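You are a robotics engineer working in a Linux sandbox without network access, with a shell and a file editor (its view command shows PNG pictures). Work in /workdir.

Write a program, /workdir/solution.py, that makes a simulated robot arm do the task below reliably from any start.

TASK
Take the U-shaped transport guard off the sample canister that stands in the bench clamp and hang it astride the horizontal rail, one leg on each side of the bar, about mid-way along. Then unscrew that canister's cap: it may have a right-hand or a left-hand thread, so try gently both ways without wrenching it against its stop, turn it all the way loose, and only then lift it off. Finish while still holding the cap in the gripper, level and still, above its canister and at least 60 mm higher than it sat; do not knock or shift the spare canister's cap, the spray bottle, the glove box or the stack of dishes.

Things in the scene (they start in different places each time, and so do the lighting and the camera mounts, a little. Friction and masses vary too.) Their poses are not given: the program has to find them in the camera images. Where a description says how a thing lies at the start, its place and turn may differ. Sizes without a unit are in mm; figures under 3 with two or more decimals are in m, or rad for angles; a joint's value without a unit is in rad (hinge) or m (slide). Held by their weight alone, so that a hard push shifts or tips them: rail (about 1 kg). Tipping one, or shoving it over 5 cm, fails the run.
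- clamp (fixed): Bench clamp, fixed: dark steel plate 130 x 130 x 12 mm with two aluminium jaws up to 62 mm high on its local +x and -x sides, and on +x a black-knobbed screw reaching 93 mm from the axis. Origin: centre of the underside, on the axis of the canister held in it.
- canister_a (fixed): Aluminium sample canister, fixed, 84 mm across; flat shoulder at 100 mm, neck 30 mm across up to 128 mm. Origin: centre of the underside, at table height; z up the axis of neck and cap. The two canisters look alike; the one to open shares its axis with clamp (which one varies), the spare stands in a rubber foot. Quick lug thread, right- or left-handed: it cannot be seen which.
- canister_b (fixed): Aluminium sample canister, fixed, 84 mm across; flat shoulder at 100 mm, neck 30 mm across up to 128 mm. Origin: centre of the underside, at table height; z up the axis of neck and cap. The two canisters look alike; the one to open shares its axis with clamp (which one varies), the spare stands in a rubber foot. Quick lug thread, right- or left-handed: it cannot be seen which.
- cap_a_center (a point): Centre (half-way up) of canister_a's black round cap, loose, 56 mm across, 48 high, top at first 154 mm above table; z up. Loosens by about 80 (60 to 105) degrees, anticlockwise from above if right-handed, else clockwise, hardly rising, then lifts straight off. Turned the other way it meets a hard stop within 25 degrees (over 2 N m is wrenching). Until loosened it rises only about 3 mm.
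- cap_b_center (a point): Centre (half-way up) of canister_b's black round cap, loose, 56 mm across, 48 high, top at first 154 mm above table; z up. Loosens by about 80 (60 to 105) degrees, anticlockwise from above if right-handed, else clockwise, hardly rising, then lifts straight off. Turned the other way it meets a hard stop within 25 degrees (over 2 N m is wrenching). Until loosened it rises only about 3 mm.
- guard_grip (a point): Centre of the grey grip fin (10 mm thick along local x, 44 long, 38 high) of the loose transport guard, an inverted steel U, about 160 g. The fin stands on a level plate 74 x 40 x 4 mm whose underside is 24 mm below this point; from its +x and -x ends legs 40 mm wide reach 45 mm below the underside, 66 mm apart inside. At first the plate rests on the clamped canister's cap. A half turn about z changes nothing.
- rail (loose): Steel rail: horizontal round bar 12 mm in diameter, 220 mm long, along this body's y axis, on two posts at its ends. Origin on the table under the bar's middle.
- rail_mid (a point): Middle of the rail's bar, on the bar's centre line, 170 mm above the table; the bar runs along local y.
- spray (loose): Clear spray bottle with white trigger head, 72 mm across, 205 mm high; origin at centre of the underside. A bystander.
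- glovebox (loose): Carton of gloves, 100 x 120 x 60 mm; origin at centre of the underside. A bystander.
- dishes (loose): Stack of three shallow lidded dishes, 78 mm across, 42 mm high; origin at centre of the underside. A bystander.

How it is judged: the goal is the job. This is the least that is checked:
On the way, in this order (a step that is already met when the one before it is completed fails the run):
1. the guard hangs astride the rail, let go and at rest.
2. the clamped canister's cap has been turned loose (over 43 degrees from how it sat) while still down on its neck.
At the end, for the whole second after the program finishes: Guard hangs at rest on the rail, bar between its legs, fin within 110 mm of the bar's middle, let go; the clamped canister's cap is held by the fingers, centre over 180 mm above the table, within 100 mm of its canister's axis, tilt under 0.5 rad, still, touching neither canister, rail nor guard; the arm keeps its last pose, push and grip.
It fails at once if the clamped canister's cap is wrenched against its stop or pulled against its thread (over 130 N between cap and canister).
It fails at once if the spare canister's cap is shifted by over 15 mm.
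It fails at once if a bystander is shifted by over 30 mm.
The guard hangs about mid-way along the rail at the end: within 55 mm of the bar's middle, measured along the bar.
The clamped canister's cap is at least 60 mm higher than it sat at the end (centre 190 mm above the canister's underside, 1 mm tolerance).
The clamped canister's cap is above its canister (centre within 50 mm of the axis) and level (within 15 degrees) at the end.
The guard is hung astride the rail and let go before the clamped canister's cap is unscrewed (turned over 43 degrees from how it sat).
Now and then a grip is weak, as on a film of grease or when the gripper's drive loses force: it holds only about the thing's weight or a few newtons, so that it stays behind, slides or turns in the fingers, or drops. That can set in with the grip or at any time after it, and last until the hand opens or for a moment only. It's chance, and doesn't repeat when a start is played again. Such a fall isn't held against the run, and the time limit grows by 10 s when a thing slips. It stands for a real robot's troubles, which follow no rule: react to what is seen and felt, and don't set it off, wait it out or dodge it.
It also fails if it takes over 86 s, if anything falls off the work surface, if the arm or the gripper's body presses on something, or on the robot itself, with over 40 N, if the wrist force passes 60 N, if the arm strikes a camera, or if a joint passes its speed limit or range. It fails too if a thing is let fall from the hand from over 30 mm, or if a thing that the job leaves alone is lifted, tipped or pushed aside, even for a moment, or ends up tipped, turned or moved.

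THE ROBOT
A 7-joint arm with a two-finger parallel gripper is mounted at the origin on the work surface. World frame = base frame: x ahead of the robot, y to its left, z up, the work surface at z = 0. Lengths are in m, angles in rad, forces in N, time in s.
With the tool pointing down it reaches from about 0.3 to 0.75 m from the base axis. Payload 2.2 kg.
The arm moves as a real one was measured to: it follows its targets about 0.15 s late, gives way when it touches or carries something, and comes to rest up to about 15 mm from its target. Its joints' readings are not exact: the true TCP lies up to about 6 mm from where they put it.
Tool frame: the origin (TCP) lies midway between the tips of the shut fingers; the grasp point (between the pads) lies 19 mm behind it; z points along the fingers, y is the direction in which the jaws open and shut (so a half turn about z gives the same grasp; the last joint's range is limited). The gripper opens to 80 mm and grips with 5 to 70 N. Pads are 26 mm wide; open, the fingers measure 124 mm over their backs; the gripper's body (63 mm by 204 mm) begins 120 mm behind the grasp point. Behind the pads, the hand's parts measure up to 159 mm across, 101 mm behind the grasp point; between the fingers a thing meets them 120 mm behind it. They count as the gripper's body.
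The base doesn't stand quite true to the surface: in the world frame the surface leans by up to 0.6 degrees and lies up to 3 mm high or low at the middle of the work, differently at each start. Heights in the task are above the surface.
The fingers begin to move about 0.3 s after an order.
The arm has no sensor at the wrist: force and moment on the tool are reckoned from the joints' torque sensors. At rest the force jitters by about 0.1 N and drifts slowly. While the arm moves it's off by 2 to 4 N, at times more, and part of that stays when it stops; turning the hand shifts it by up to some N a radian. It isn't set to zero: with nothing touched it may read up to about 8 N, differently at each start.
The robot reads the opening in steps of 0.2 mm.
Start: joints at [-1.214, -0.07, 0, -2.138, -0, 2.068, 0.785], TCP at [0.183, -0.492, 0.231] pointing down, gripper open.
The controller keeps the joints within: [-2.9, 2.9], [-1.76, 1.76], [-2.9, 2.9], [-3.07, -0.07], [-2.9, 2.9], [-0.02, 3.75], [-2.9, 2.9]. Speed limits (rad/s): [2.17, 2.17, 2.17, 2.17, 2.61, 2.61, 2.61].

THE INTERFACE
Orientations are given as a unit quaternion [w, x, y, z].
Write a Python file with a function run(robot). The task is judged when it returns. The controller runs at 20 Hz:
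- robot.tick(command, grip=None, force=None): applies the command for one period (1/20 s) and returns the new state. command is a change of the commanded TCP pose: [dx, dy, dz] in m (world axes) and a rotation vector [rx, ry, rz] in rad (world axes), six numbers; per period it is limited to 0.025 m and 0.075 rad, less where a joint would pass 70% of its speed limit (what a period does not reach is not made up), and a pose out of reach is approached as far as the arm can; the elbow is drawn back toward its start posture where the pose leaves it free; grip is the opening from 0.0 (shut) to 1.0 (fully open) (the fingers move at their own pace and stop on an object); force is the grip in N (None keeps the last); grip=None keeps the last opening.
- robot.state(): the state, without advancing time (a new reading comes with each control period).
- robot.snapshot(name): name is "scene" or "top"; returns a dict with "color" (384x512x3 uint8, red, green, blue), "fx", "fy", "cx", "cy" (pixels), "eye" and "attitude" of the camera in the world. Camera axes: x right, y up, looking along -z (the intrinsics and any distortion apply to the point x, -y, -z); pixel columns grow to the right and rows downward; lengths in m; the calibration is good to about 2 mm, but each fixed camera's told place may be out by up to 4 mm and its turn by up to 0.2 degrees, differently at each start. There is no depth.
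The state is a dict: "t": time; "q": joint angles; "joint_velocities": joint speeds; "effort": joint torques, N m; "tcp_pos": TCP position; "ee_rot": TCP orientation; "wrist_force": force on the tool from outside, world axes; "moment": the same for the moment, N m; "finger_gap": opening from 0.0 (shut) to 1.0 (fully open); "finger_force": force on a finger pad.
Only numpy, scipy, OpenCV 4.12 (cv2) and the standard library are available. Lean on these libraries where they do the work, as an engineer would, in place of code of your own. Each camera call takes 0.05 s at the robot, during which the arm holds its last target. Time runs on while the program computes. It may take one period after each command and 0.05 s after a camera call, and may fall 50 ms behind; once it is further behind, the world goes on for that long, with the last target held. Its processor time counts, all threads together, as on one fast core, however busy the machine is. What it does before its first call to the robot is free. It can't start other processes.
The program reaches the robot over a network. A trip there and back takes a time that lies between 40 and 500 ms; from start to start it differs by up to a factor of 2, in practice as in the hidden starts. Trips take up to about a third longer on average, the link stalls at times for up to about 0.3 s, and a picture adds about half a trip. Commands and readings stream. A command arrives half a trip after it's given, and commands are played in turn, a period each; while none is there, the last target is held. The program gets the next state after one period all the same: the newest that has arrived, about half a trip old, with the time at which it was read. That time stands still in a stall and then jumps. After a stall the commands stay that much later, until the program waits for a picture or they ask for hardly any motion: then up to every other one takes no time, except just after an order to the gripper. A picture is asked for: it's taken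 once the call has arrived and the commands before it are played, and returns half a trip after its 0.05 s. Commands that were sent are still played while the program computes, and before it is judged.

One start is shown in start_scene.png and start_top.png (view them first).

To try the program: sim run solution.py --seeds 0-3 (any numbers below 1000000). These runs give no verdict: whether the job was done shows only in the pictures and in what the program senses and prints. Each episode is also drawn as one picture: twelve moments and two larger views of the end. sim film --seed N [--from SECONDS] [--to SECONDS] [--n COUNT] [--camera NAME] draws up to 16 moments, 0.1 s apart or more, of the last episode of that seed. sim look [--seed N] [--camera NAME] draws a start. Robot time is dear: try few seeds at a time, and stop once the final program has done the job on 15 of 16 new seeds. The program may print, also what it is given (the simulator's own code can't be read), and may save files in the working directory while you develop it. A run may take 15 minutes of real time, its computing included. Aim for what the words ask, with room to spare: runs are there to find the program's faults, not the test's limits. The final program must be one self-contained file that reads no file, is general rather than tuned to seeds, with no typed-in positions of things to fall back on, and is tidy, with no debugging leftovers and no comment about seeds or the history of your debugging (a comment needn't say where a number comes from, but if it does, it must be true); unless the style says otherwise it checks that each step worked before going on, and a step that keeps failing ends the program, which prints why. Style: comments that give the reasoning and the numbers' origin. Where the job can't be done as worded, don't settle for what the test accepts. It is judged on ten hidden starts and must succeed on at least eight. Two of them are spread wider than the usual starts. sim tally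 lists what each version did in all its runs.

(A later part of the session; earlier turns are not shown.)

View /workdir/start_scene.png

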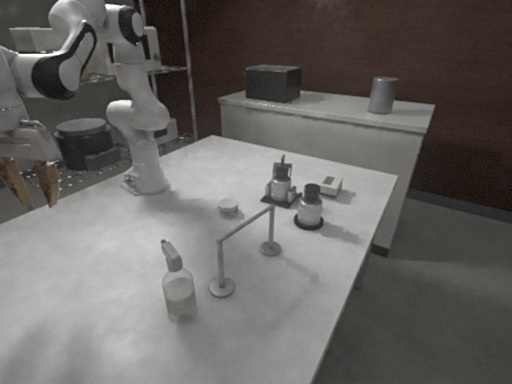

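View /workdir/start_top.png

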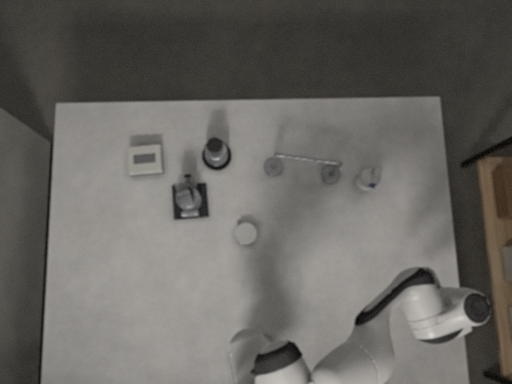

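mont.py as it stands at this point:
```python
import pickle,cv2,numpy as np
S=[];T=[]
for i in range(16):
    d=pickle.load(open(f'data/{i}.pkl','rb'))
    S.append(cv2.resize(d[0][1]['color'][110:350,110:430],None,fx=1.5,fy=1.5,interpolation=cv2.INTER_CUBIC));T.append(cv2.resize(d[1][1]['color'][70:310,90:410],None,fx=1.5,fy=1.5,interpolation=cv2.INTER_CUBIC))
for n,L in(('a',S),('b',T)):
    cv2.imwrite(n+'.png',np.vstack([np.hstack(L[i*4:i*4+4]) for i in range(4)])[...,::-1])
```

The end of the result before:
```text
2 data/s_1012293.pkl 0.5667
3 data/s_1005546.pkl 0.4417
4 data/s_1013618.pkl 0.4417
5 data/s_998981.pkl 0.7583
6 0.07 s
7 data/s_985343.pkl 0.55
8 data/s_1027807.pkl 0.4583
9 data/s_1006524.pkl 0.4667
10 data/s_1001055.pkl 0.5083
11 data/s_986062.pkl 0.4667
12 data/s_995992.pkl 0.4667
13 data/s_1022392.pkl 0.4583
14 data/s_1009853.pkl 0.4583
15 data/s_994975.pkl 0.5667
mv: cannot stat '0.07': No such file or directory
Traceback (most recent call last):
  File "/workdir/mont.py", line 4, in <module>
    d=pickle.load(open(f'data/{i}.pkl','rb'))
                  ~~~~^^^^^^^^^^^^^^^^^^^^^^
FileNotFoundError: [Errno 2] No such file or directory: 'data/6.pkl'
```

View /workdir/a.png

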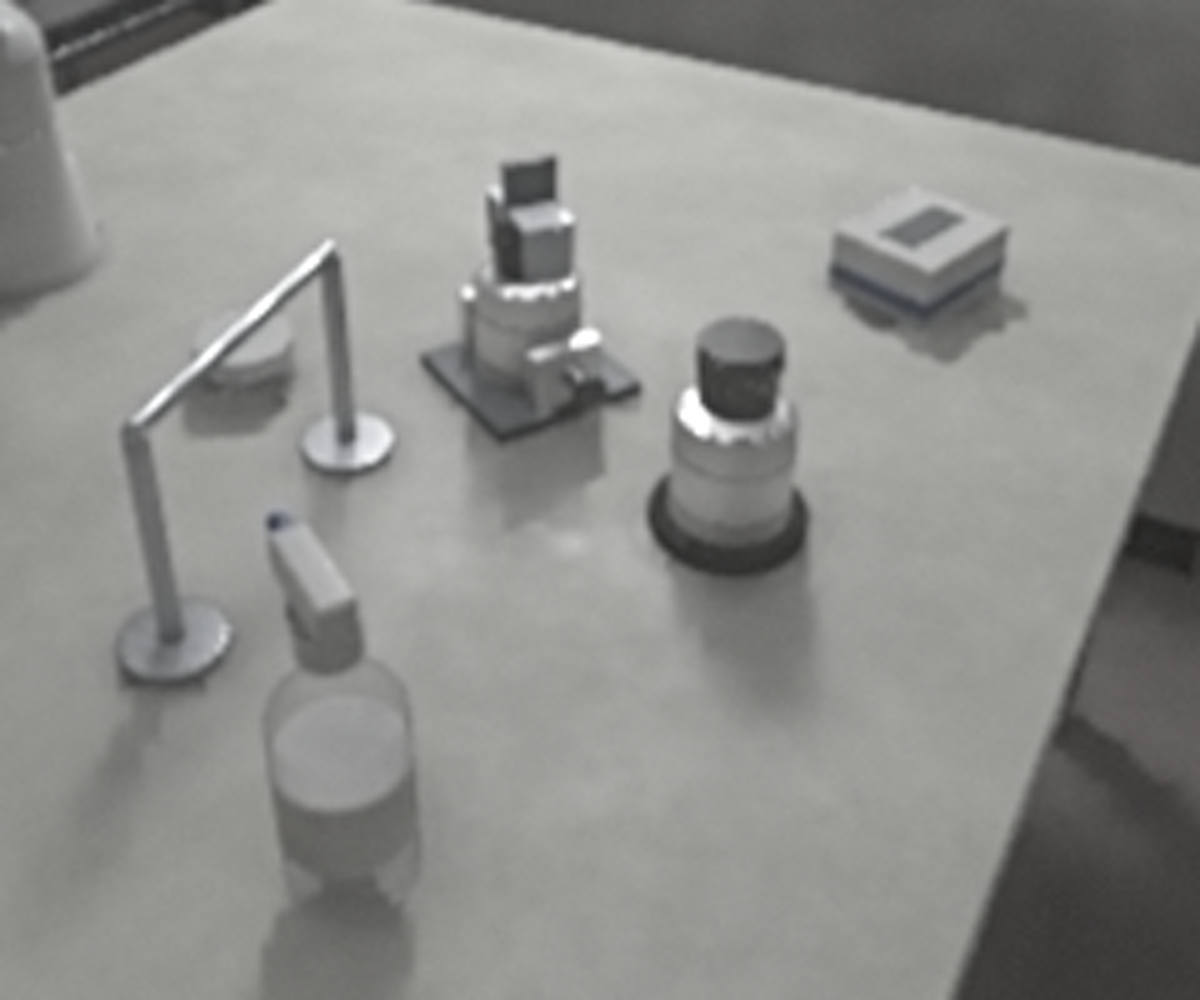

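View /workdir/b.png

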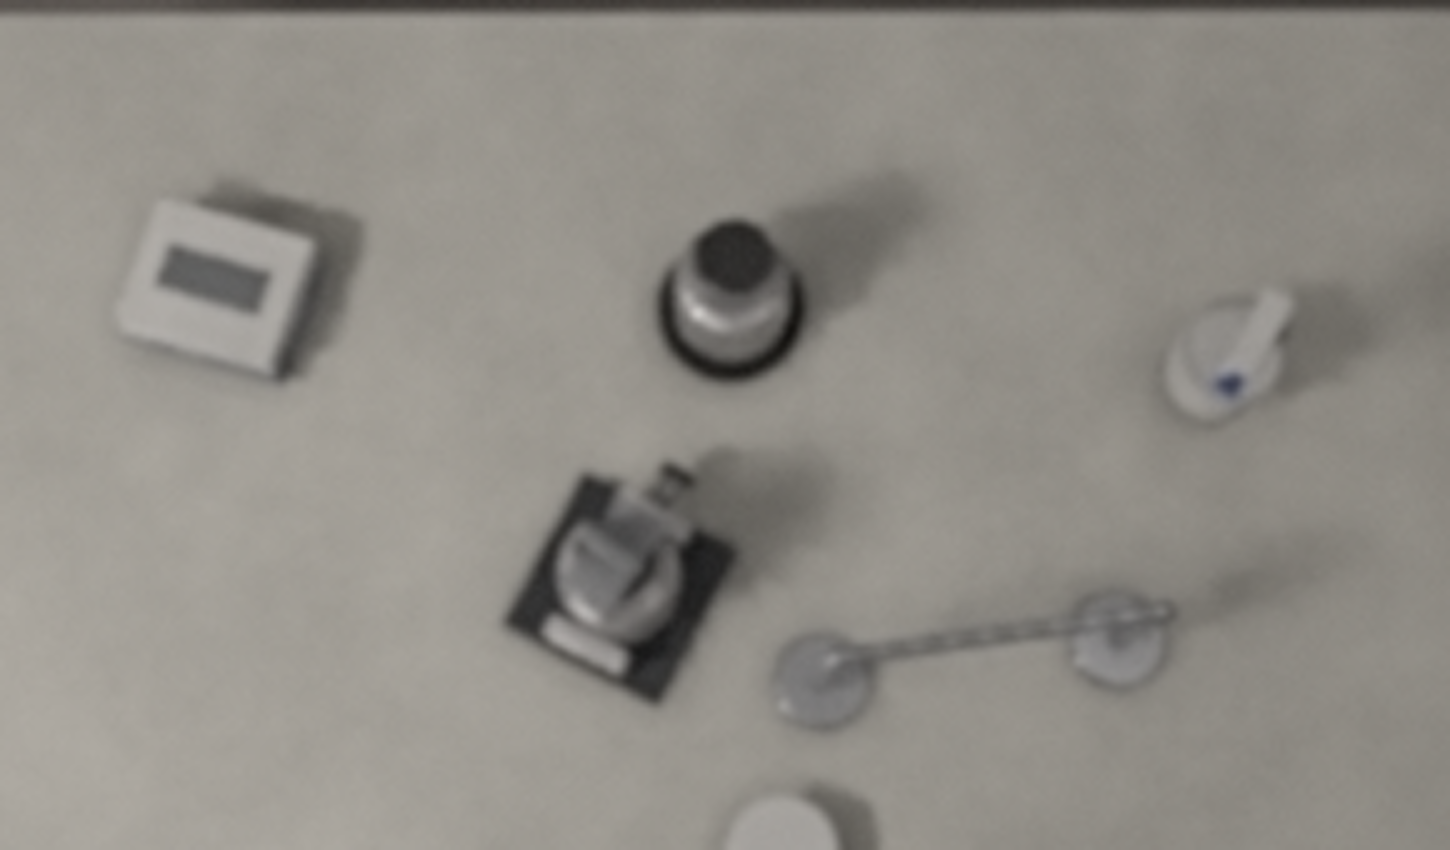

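```bash
cd /workdir; grep -A4 "seed 6" log; mv data/s_*.pkl data/6.pkl; python3 mont.py
```

View /workdir/a.png

View /workdir/b.png

```text
seed 6: ran (1.93 s, 0.07 s of it while the program computed)
  peaks (forces smoothed over 0.04 s; joint_speed as a share of its limit): {'wrist_N': 0.09, 'joint_speed': 0.0}
  printed:
    data/s_999346.pkl 0.5333
seed 7: ran (1.88 s)
```

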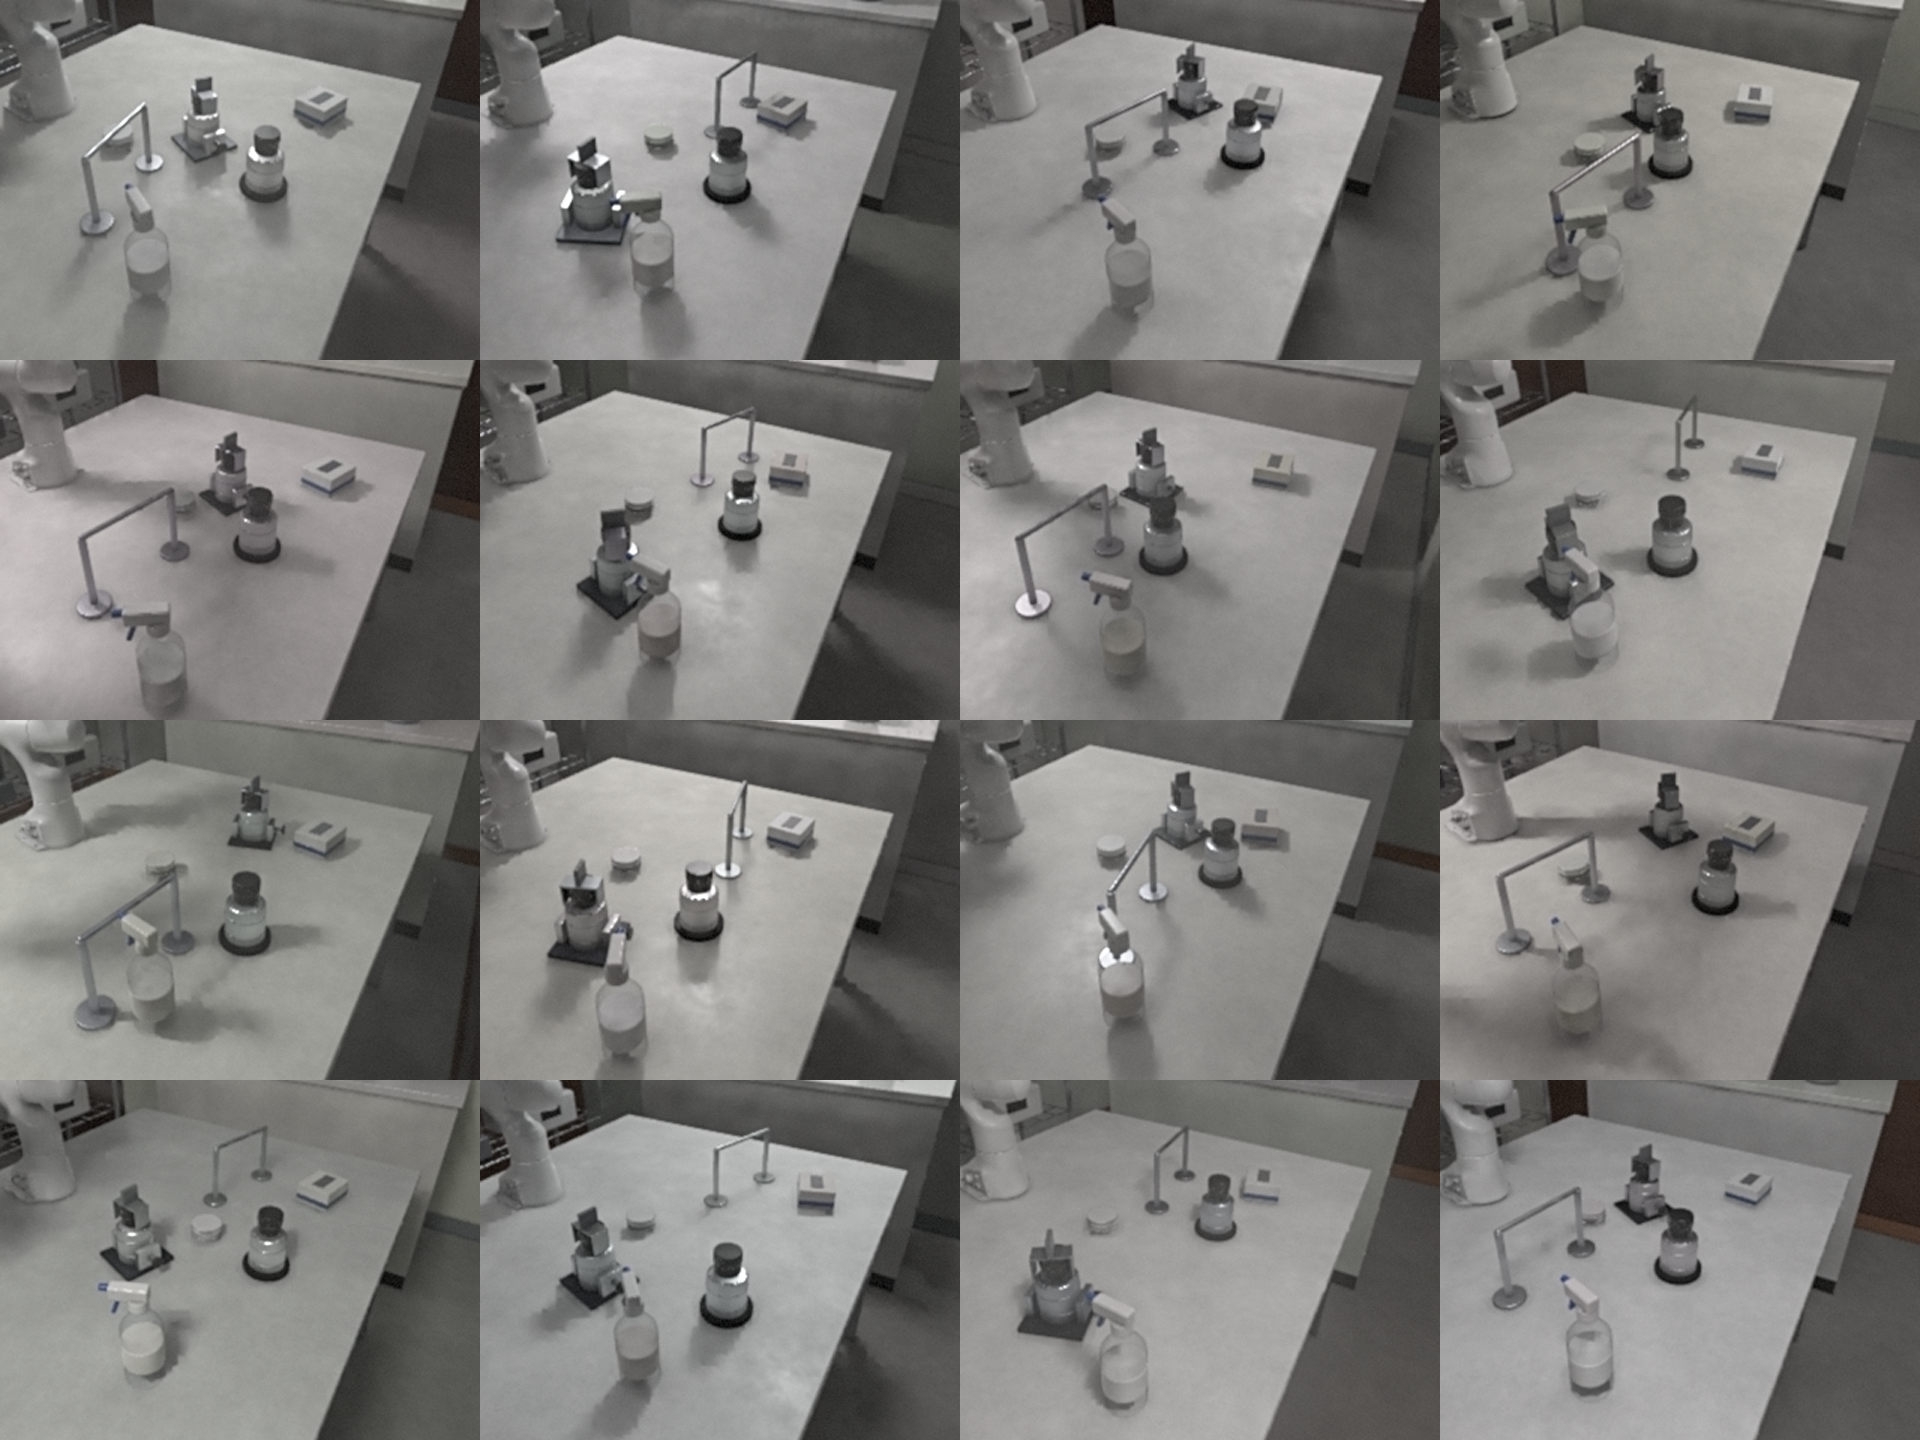

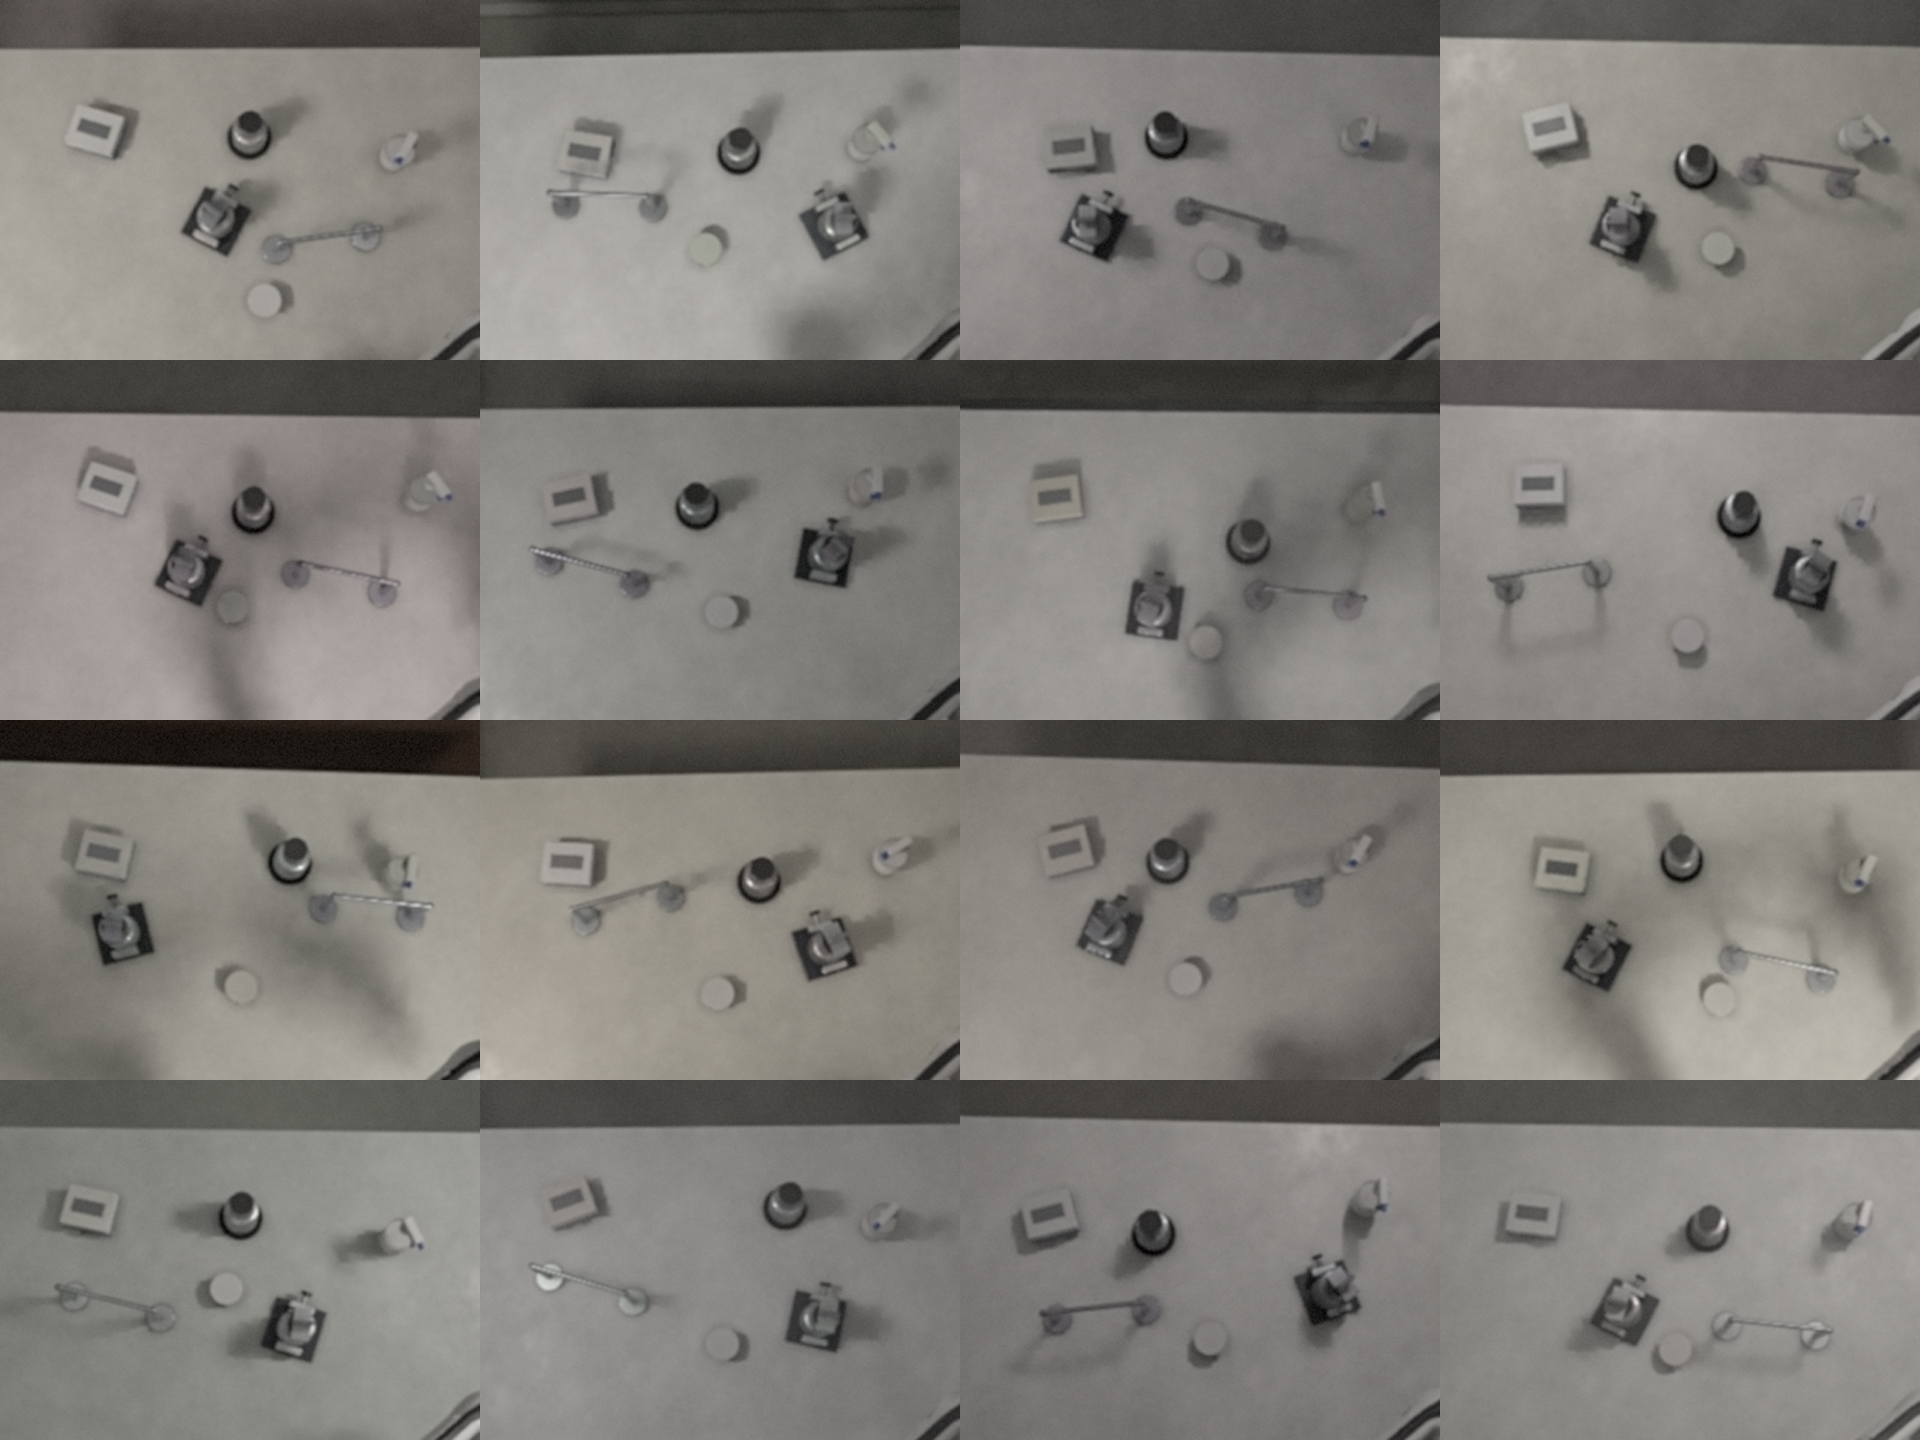

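```bash
cd /workdir; cat > vis0.py <<'E'
import pickle,cv2,numpy as np
from scipy.spatial.transform import Rotation as Rot
class Cam:
    def __init__(s,shots):
        d=shots[0]; s.rgb=np.mean([x['color'] for x in shots],0).astype(np.float32); s.g=s.rgb.mean(2)
        s.eye=np.array(d['eye']); s.R=Rot.from_quat(d['attitude'],scalar_first=True).as_matrix()@np.diag([1,-1,-1.])
        s.f=np.array([d['fx'],d['fy']]); s.c=np.array([d['cx'],d['cy']])
    def proj(s,P):
        p=(np.asarray(P)-s.eye)@s.R; return p[...,:2]/p[...,2:]*s.f+s.c
    def plane(s,z,x0=.2,x1=.85,y0=-.55,y1=.55,res=.004):
        X,Y=np.meshgrid(np.arange(x0,x1,res),np.arange(y0,y1,res),indexing='ij')
        uv=s.proj(np.dstack([X,Y,X*0+z])).astype(np.float32)
        return cv2.remap(s.g,uv[...,0],uv[...,1],cv2.INTER_LINEAR),X,Y
def load(i):
    d=pickle.load(open(f'data/{i}.pkl','rb'))
    return Cam([x for n,x in d if n=='scene']),Cam([x for n,x in d if n=='top'])
def clamp(top):
    im,X,Y=top.plane(.012); L=np.log(im+5)
    u,v=np.meshgrid(np.arange(-25,26)*.004,np.arange(-25,26)*.004,indexing='ij'); best=(-9,)
    for a in np.radians(np.arange(0,90,5)):
        m=np.maximum(abs(u*np.cos(a)+v*np.sin(a)),abs(-u*np.sin(a)+v*np.cos(a)))
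        i=(m<.063)&(np.hypot(u,v)>.06); o=(m>.068)&(m<.08)
        r=cv2.filter2D(L,-1,(o/o.sum()-i/i.sum()).astype(np.float32)); k=np.unravel_index(r.argmax(),r.shape)
        best=max(best,(r[k],X[k],Y[k],a))
    return best
if __name__=='__main__':
  T=[]
  for i in range(16):
    sc,tp=load(i); b=clamp(tp); print(i,np.round(b,3))
    t=[]
    for c,z in((sc,.12),(tp,.1)):
        u=c.proj([b[1],b[2],z]); p=cv2.getRectSubPix(c.rgb,(60,60),tuple(u)); p=p/np.percentile(p,95)*220
        t.append(cv2.resize(p,None,fx=4,fy=4,interpolation=cv2.INTER_CUBIC))
    T.append(np.vstack(t))
  cv2.imwrite('a.png',np.vstack([np.hstack(T[:8]),np.hstack(T[8:])]).clip(0,255)[...,::-1].astype(np.uint8))
E
python3 vis0.py
```

View /workdir/a.png

```text
0 [0.703 0.5   0.074 1.134]
1 [ 0.541  0.48  -0.254  0.436]
2 [0.714 0.48  0.278 1.222]
3 [0.674 0.452 0.182 1.222]
4 [0.69  0.52  0.166 1.134]
5 [ 0.834  0.544 -0.242  1.396]
6 [0.603 0.428 0.122 1.484]
7 [ 0.784  0.512 -0.27   1.309]
8 [0.816 0.508 0.298 0.262]
9 [ 0.606  0.48  -0.238  0.262]
10 [0.512 0.492 0.234 1.222]
11 [0.736 0.456 0.246 1.134]
12 [ 0.64   0.424 -0.114  1.222]
13 [ 0.563  0.44  -0.21   1.309]
14 [ 0.557  0.504 -0.302  0.349]
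15 [0.46  0.452 0.178 1.134]
```

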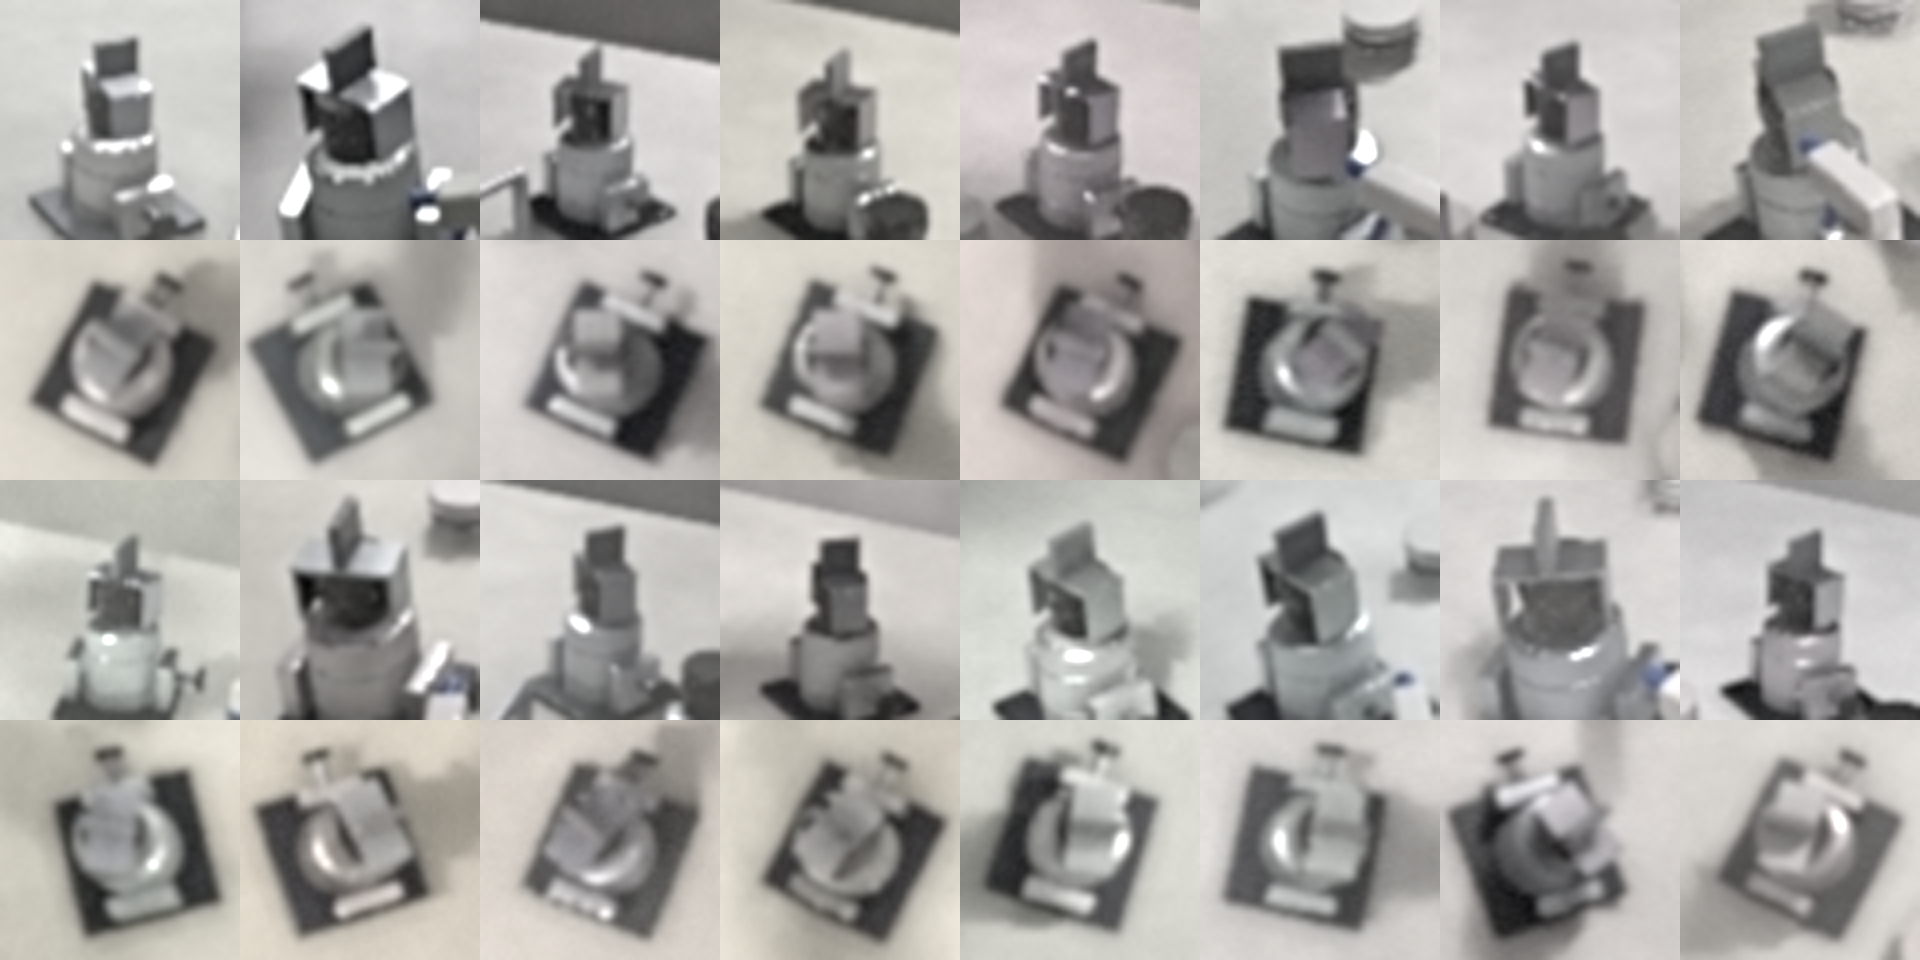

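```bash
cd /workdir; cat > t.py <<'E'
from vis0 import *
o=[]
for i,(x,y) in((6,(.46,-.21)),(4,(.5,-.2))):
  sc,tp=load(i)
  r=[]
  for c in (tp,sc):
    for z in (.008,.17):
        im,X,Y=c.plane(z,x-.1,x+.1,y-.2,y+.2,.0005); im=im*1.3
        im[::100]=255; im[:,::100]=255; r.append(im)
  o.append(np.vstack(r))
cv2.imwrite('a.png',np.hstack(o).clip(0,255).astype(np.uint8))
sc,tp=load(6)
cv2.imwrite('b.png',cv2.resize(sc.rgb[...,::-1][150:300,130:280]*1.3,None,fx=7,fy=7,interpolation=cv2.INTER_CUBIC).clip(0,255).astype(np.uint8))
E
python3 t.py
```

View /workdir/a.png

View /workdir/b.png

```text
Traceback (most recent call last):
  File "/workdir/t.py", line 11, in <module>
    cv2.imwrite('a.png',np.hstack(o).clip(0,255).astype(np.uint8))
                        ~~~~~~~~~^^^
ValueError: all the input array dimensions except for the concatenation axis must match exactly, but along dimension 0, the array at index 0 has size 1604 and the array at index 1 has size 1600
```

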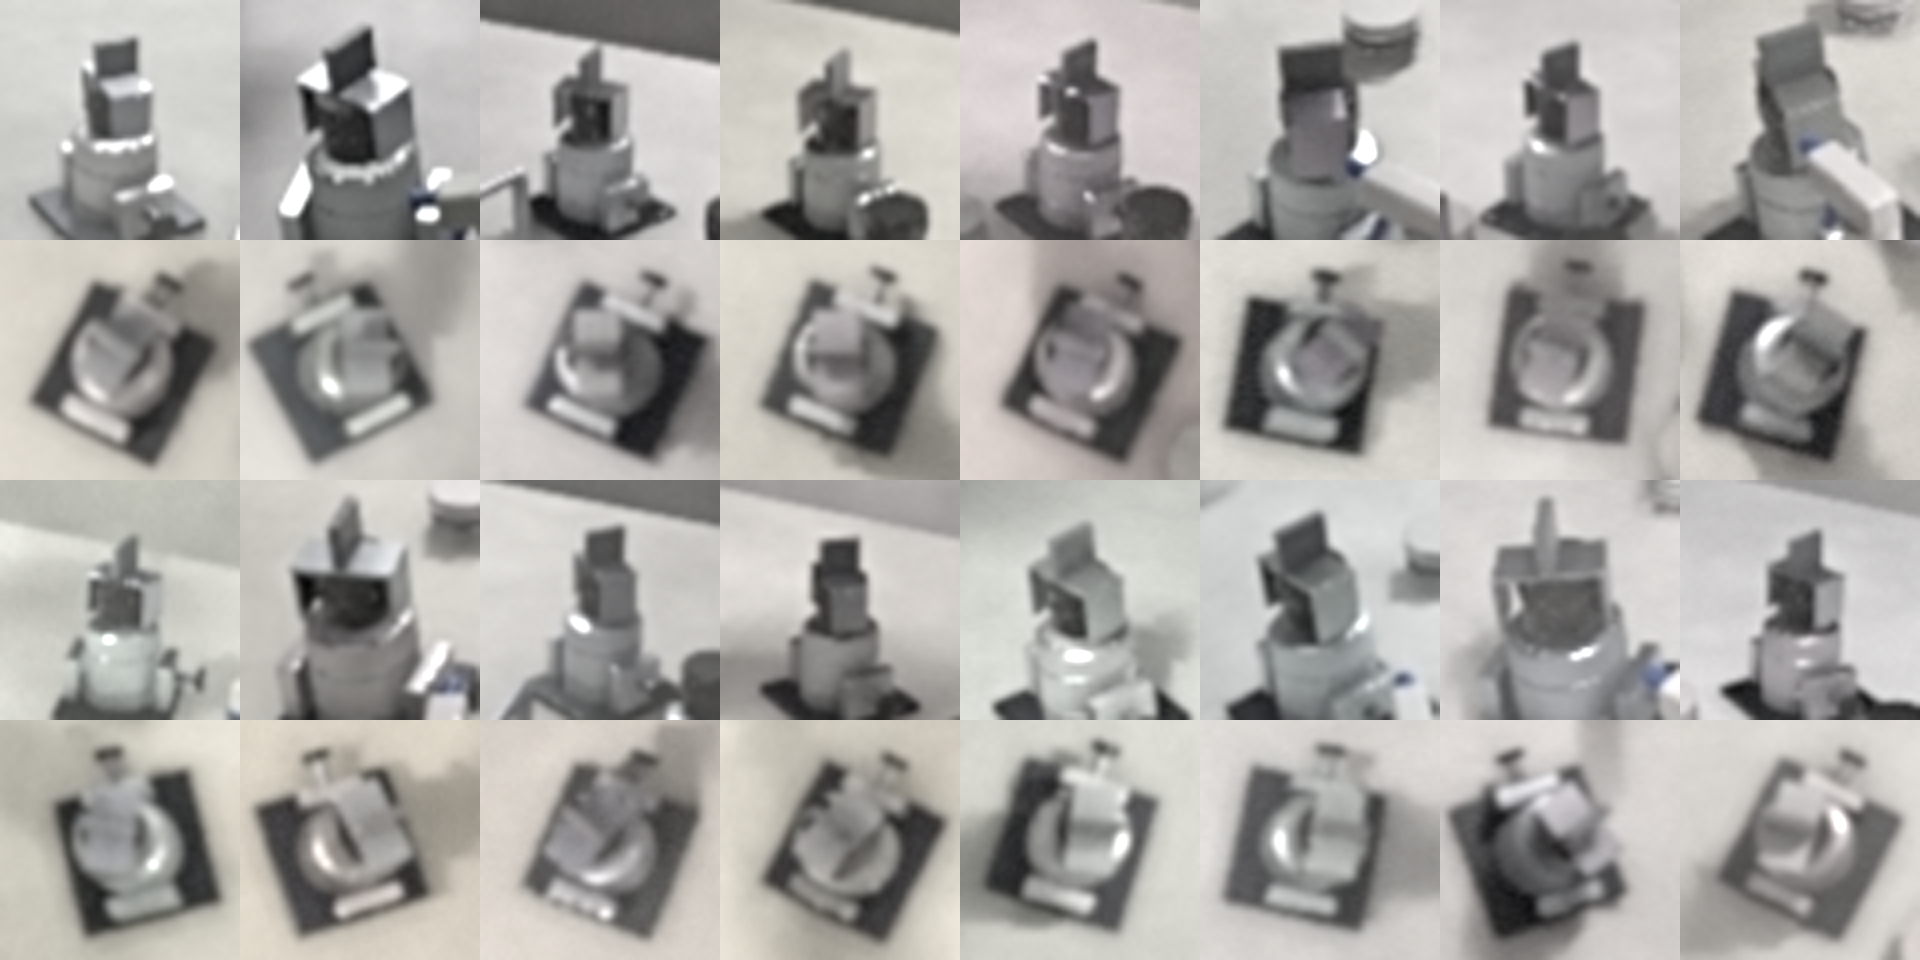

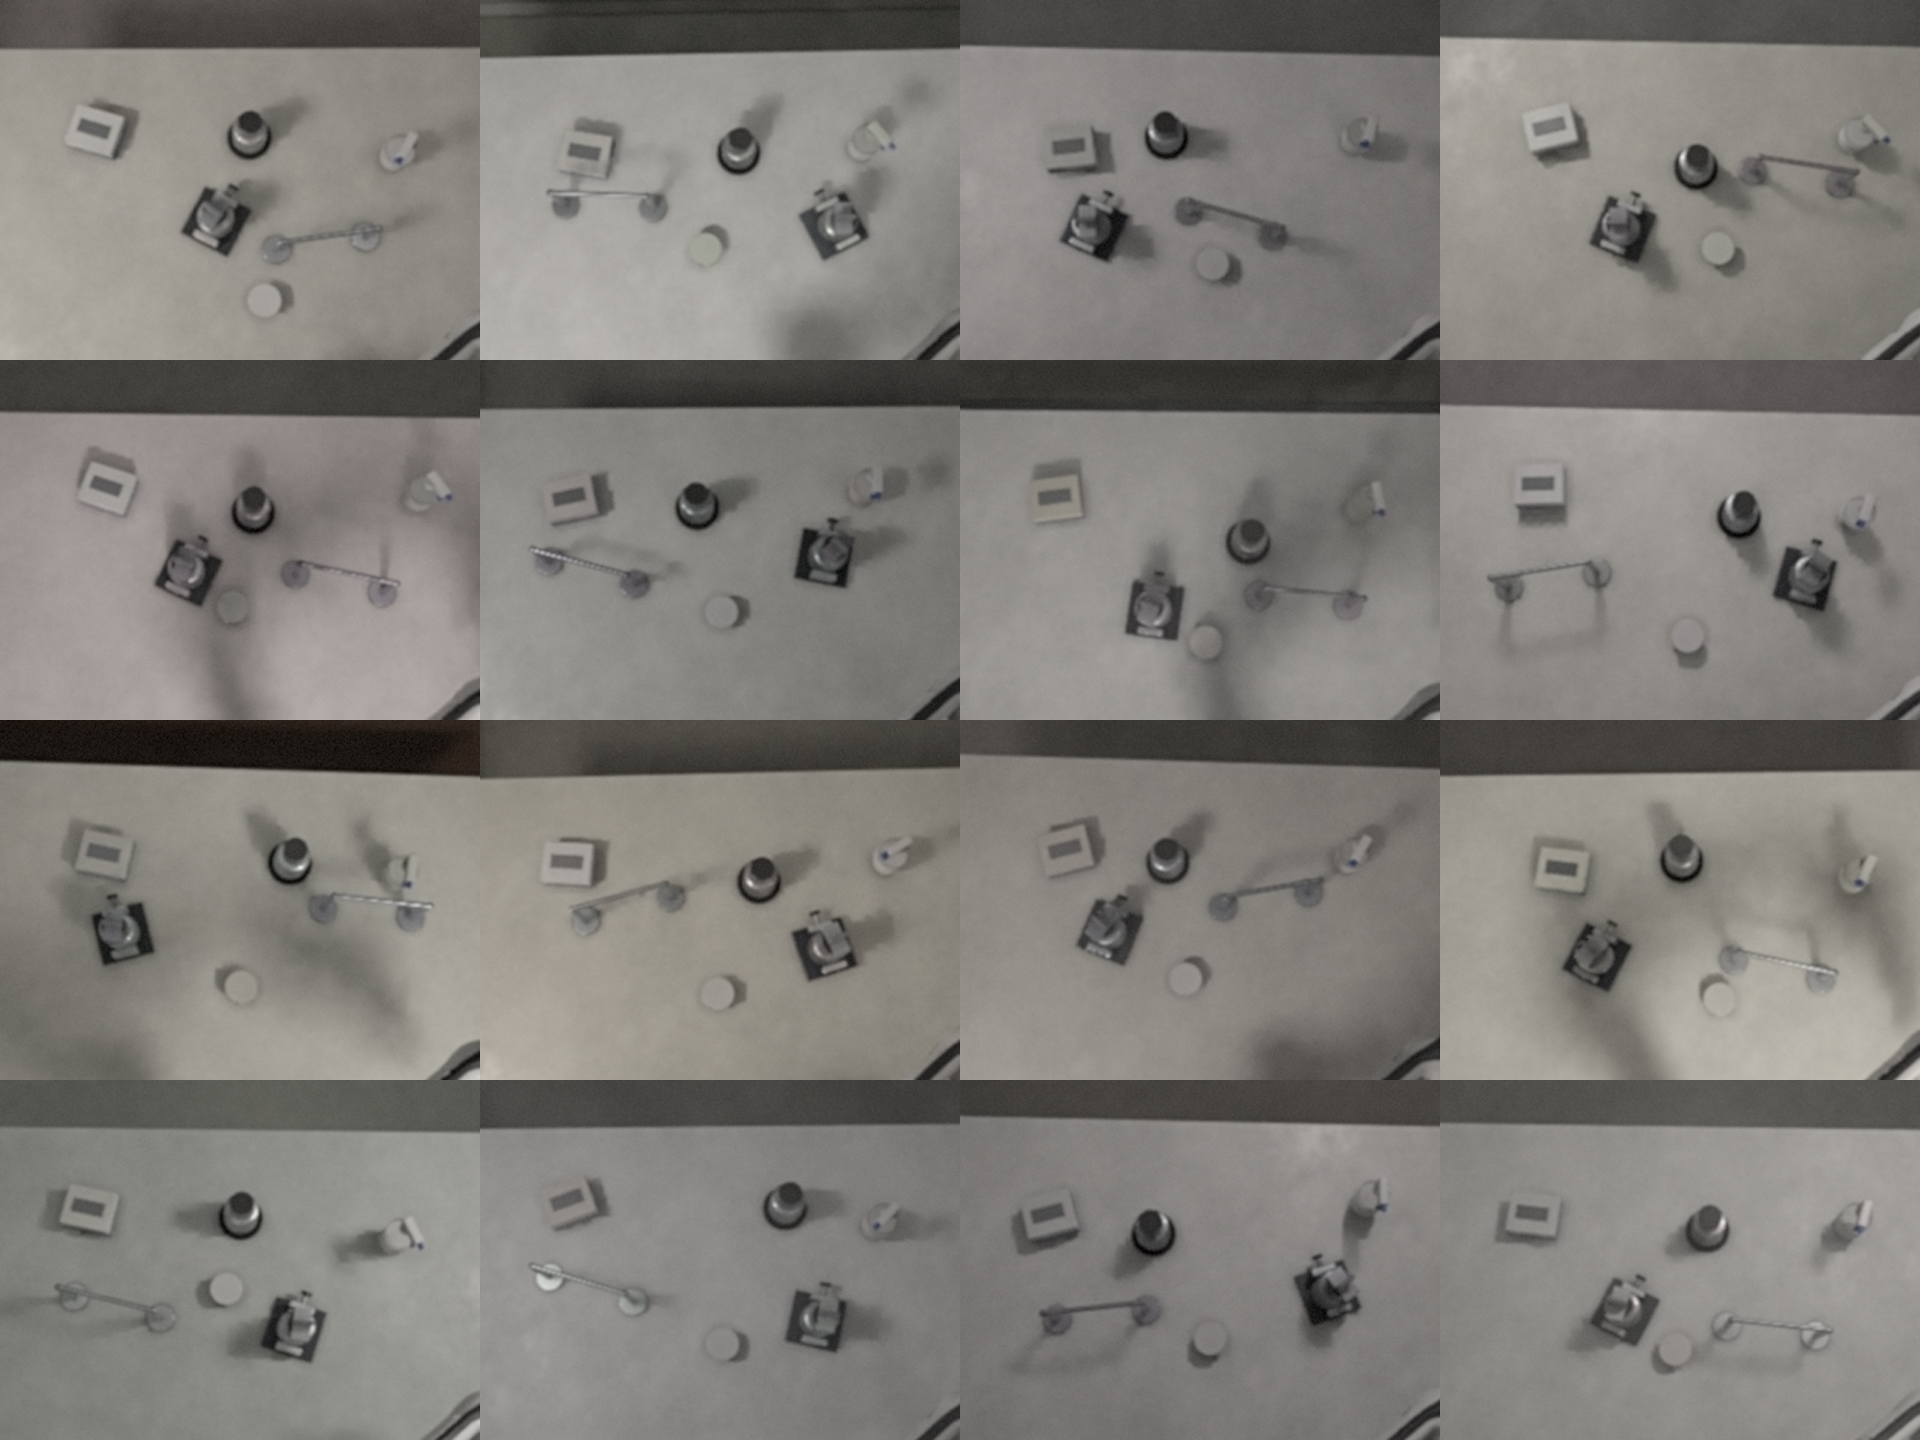

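```bash
cd /workdir; sed -i 's/r.append(im)/r.append(im[:400,:800])/' t.py; python3 t.py
```

View /workdir/a.png

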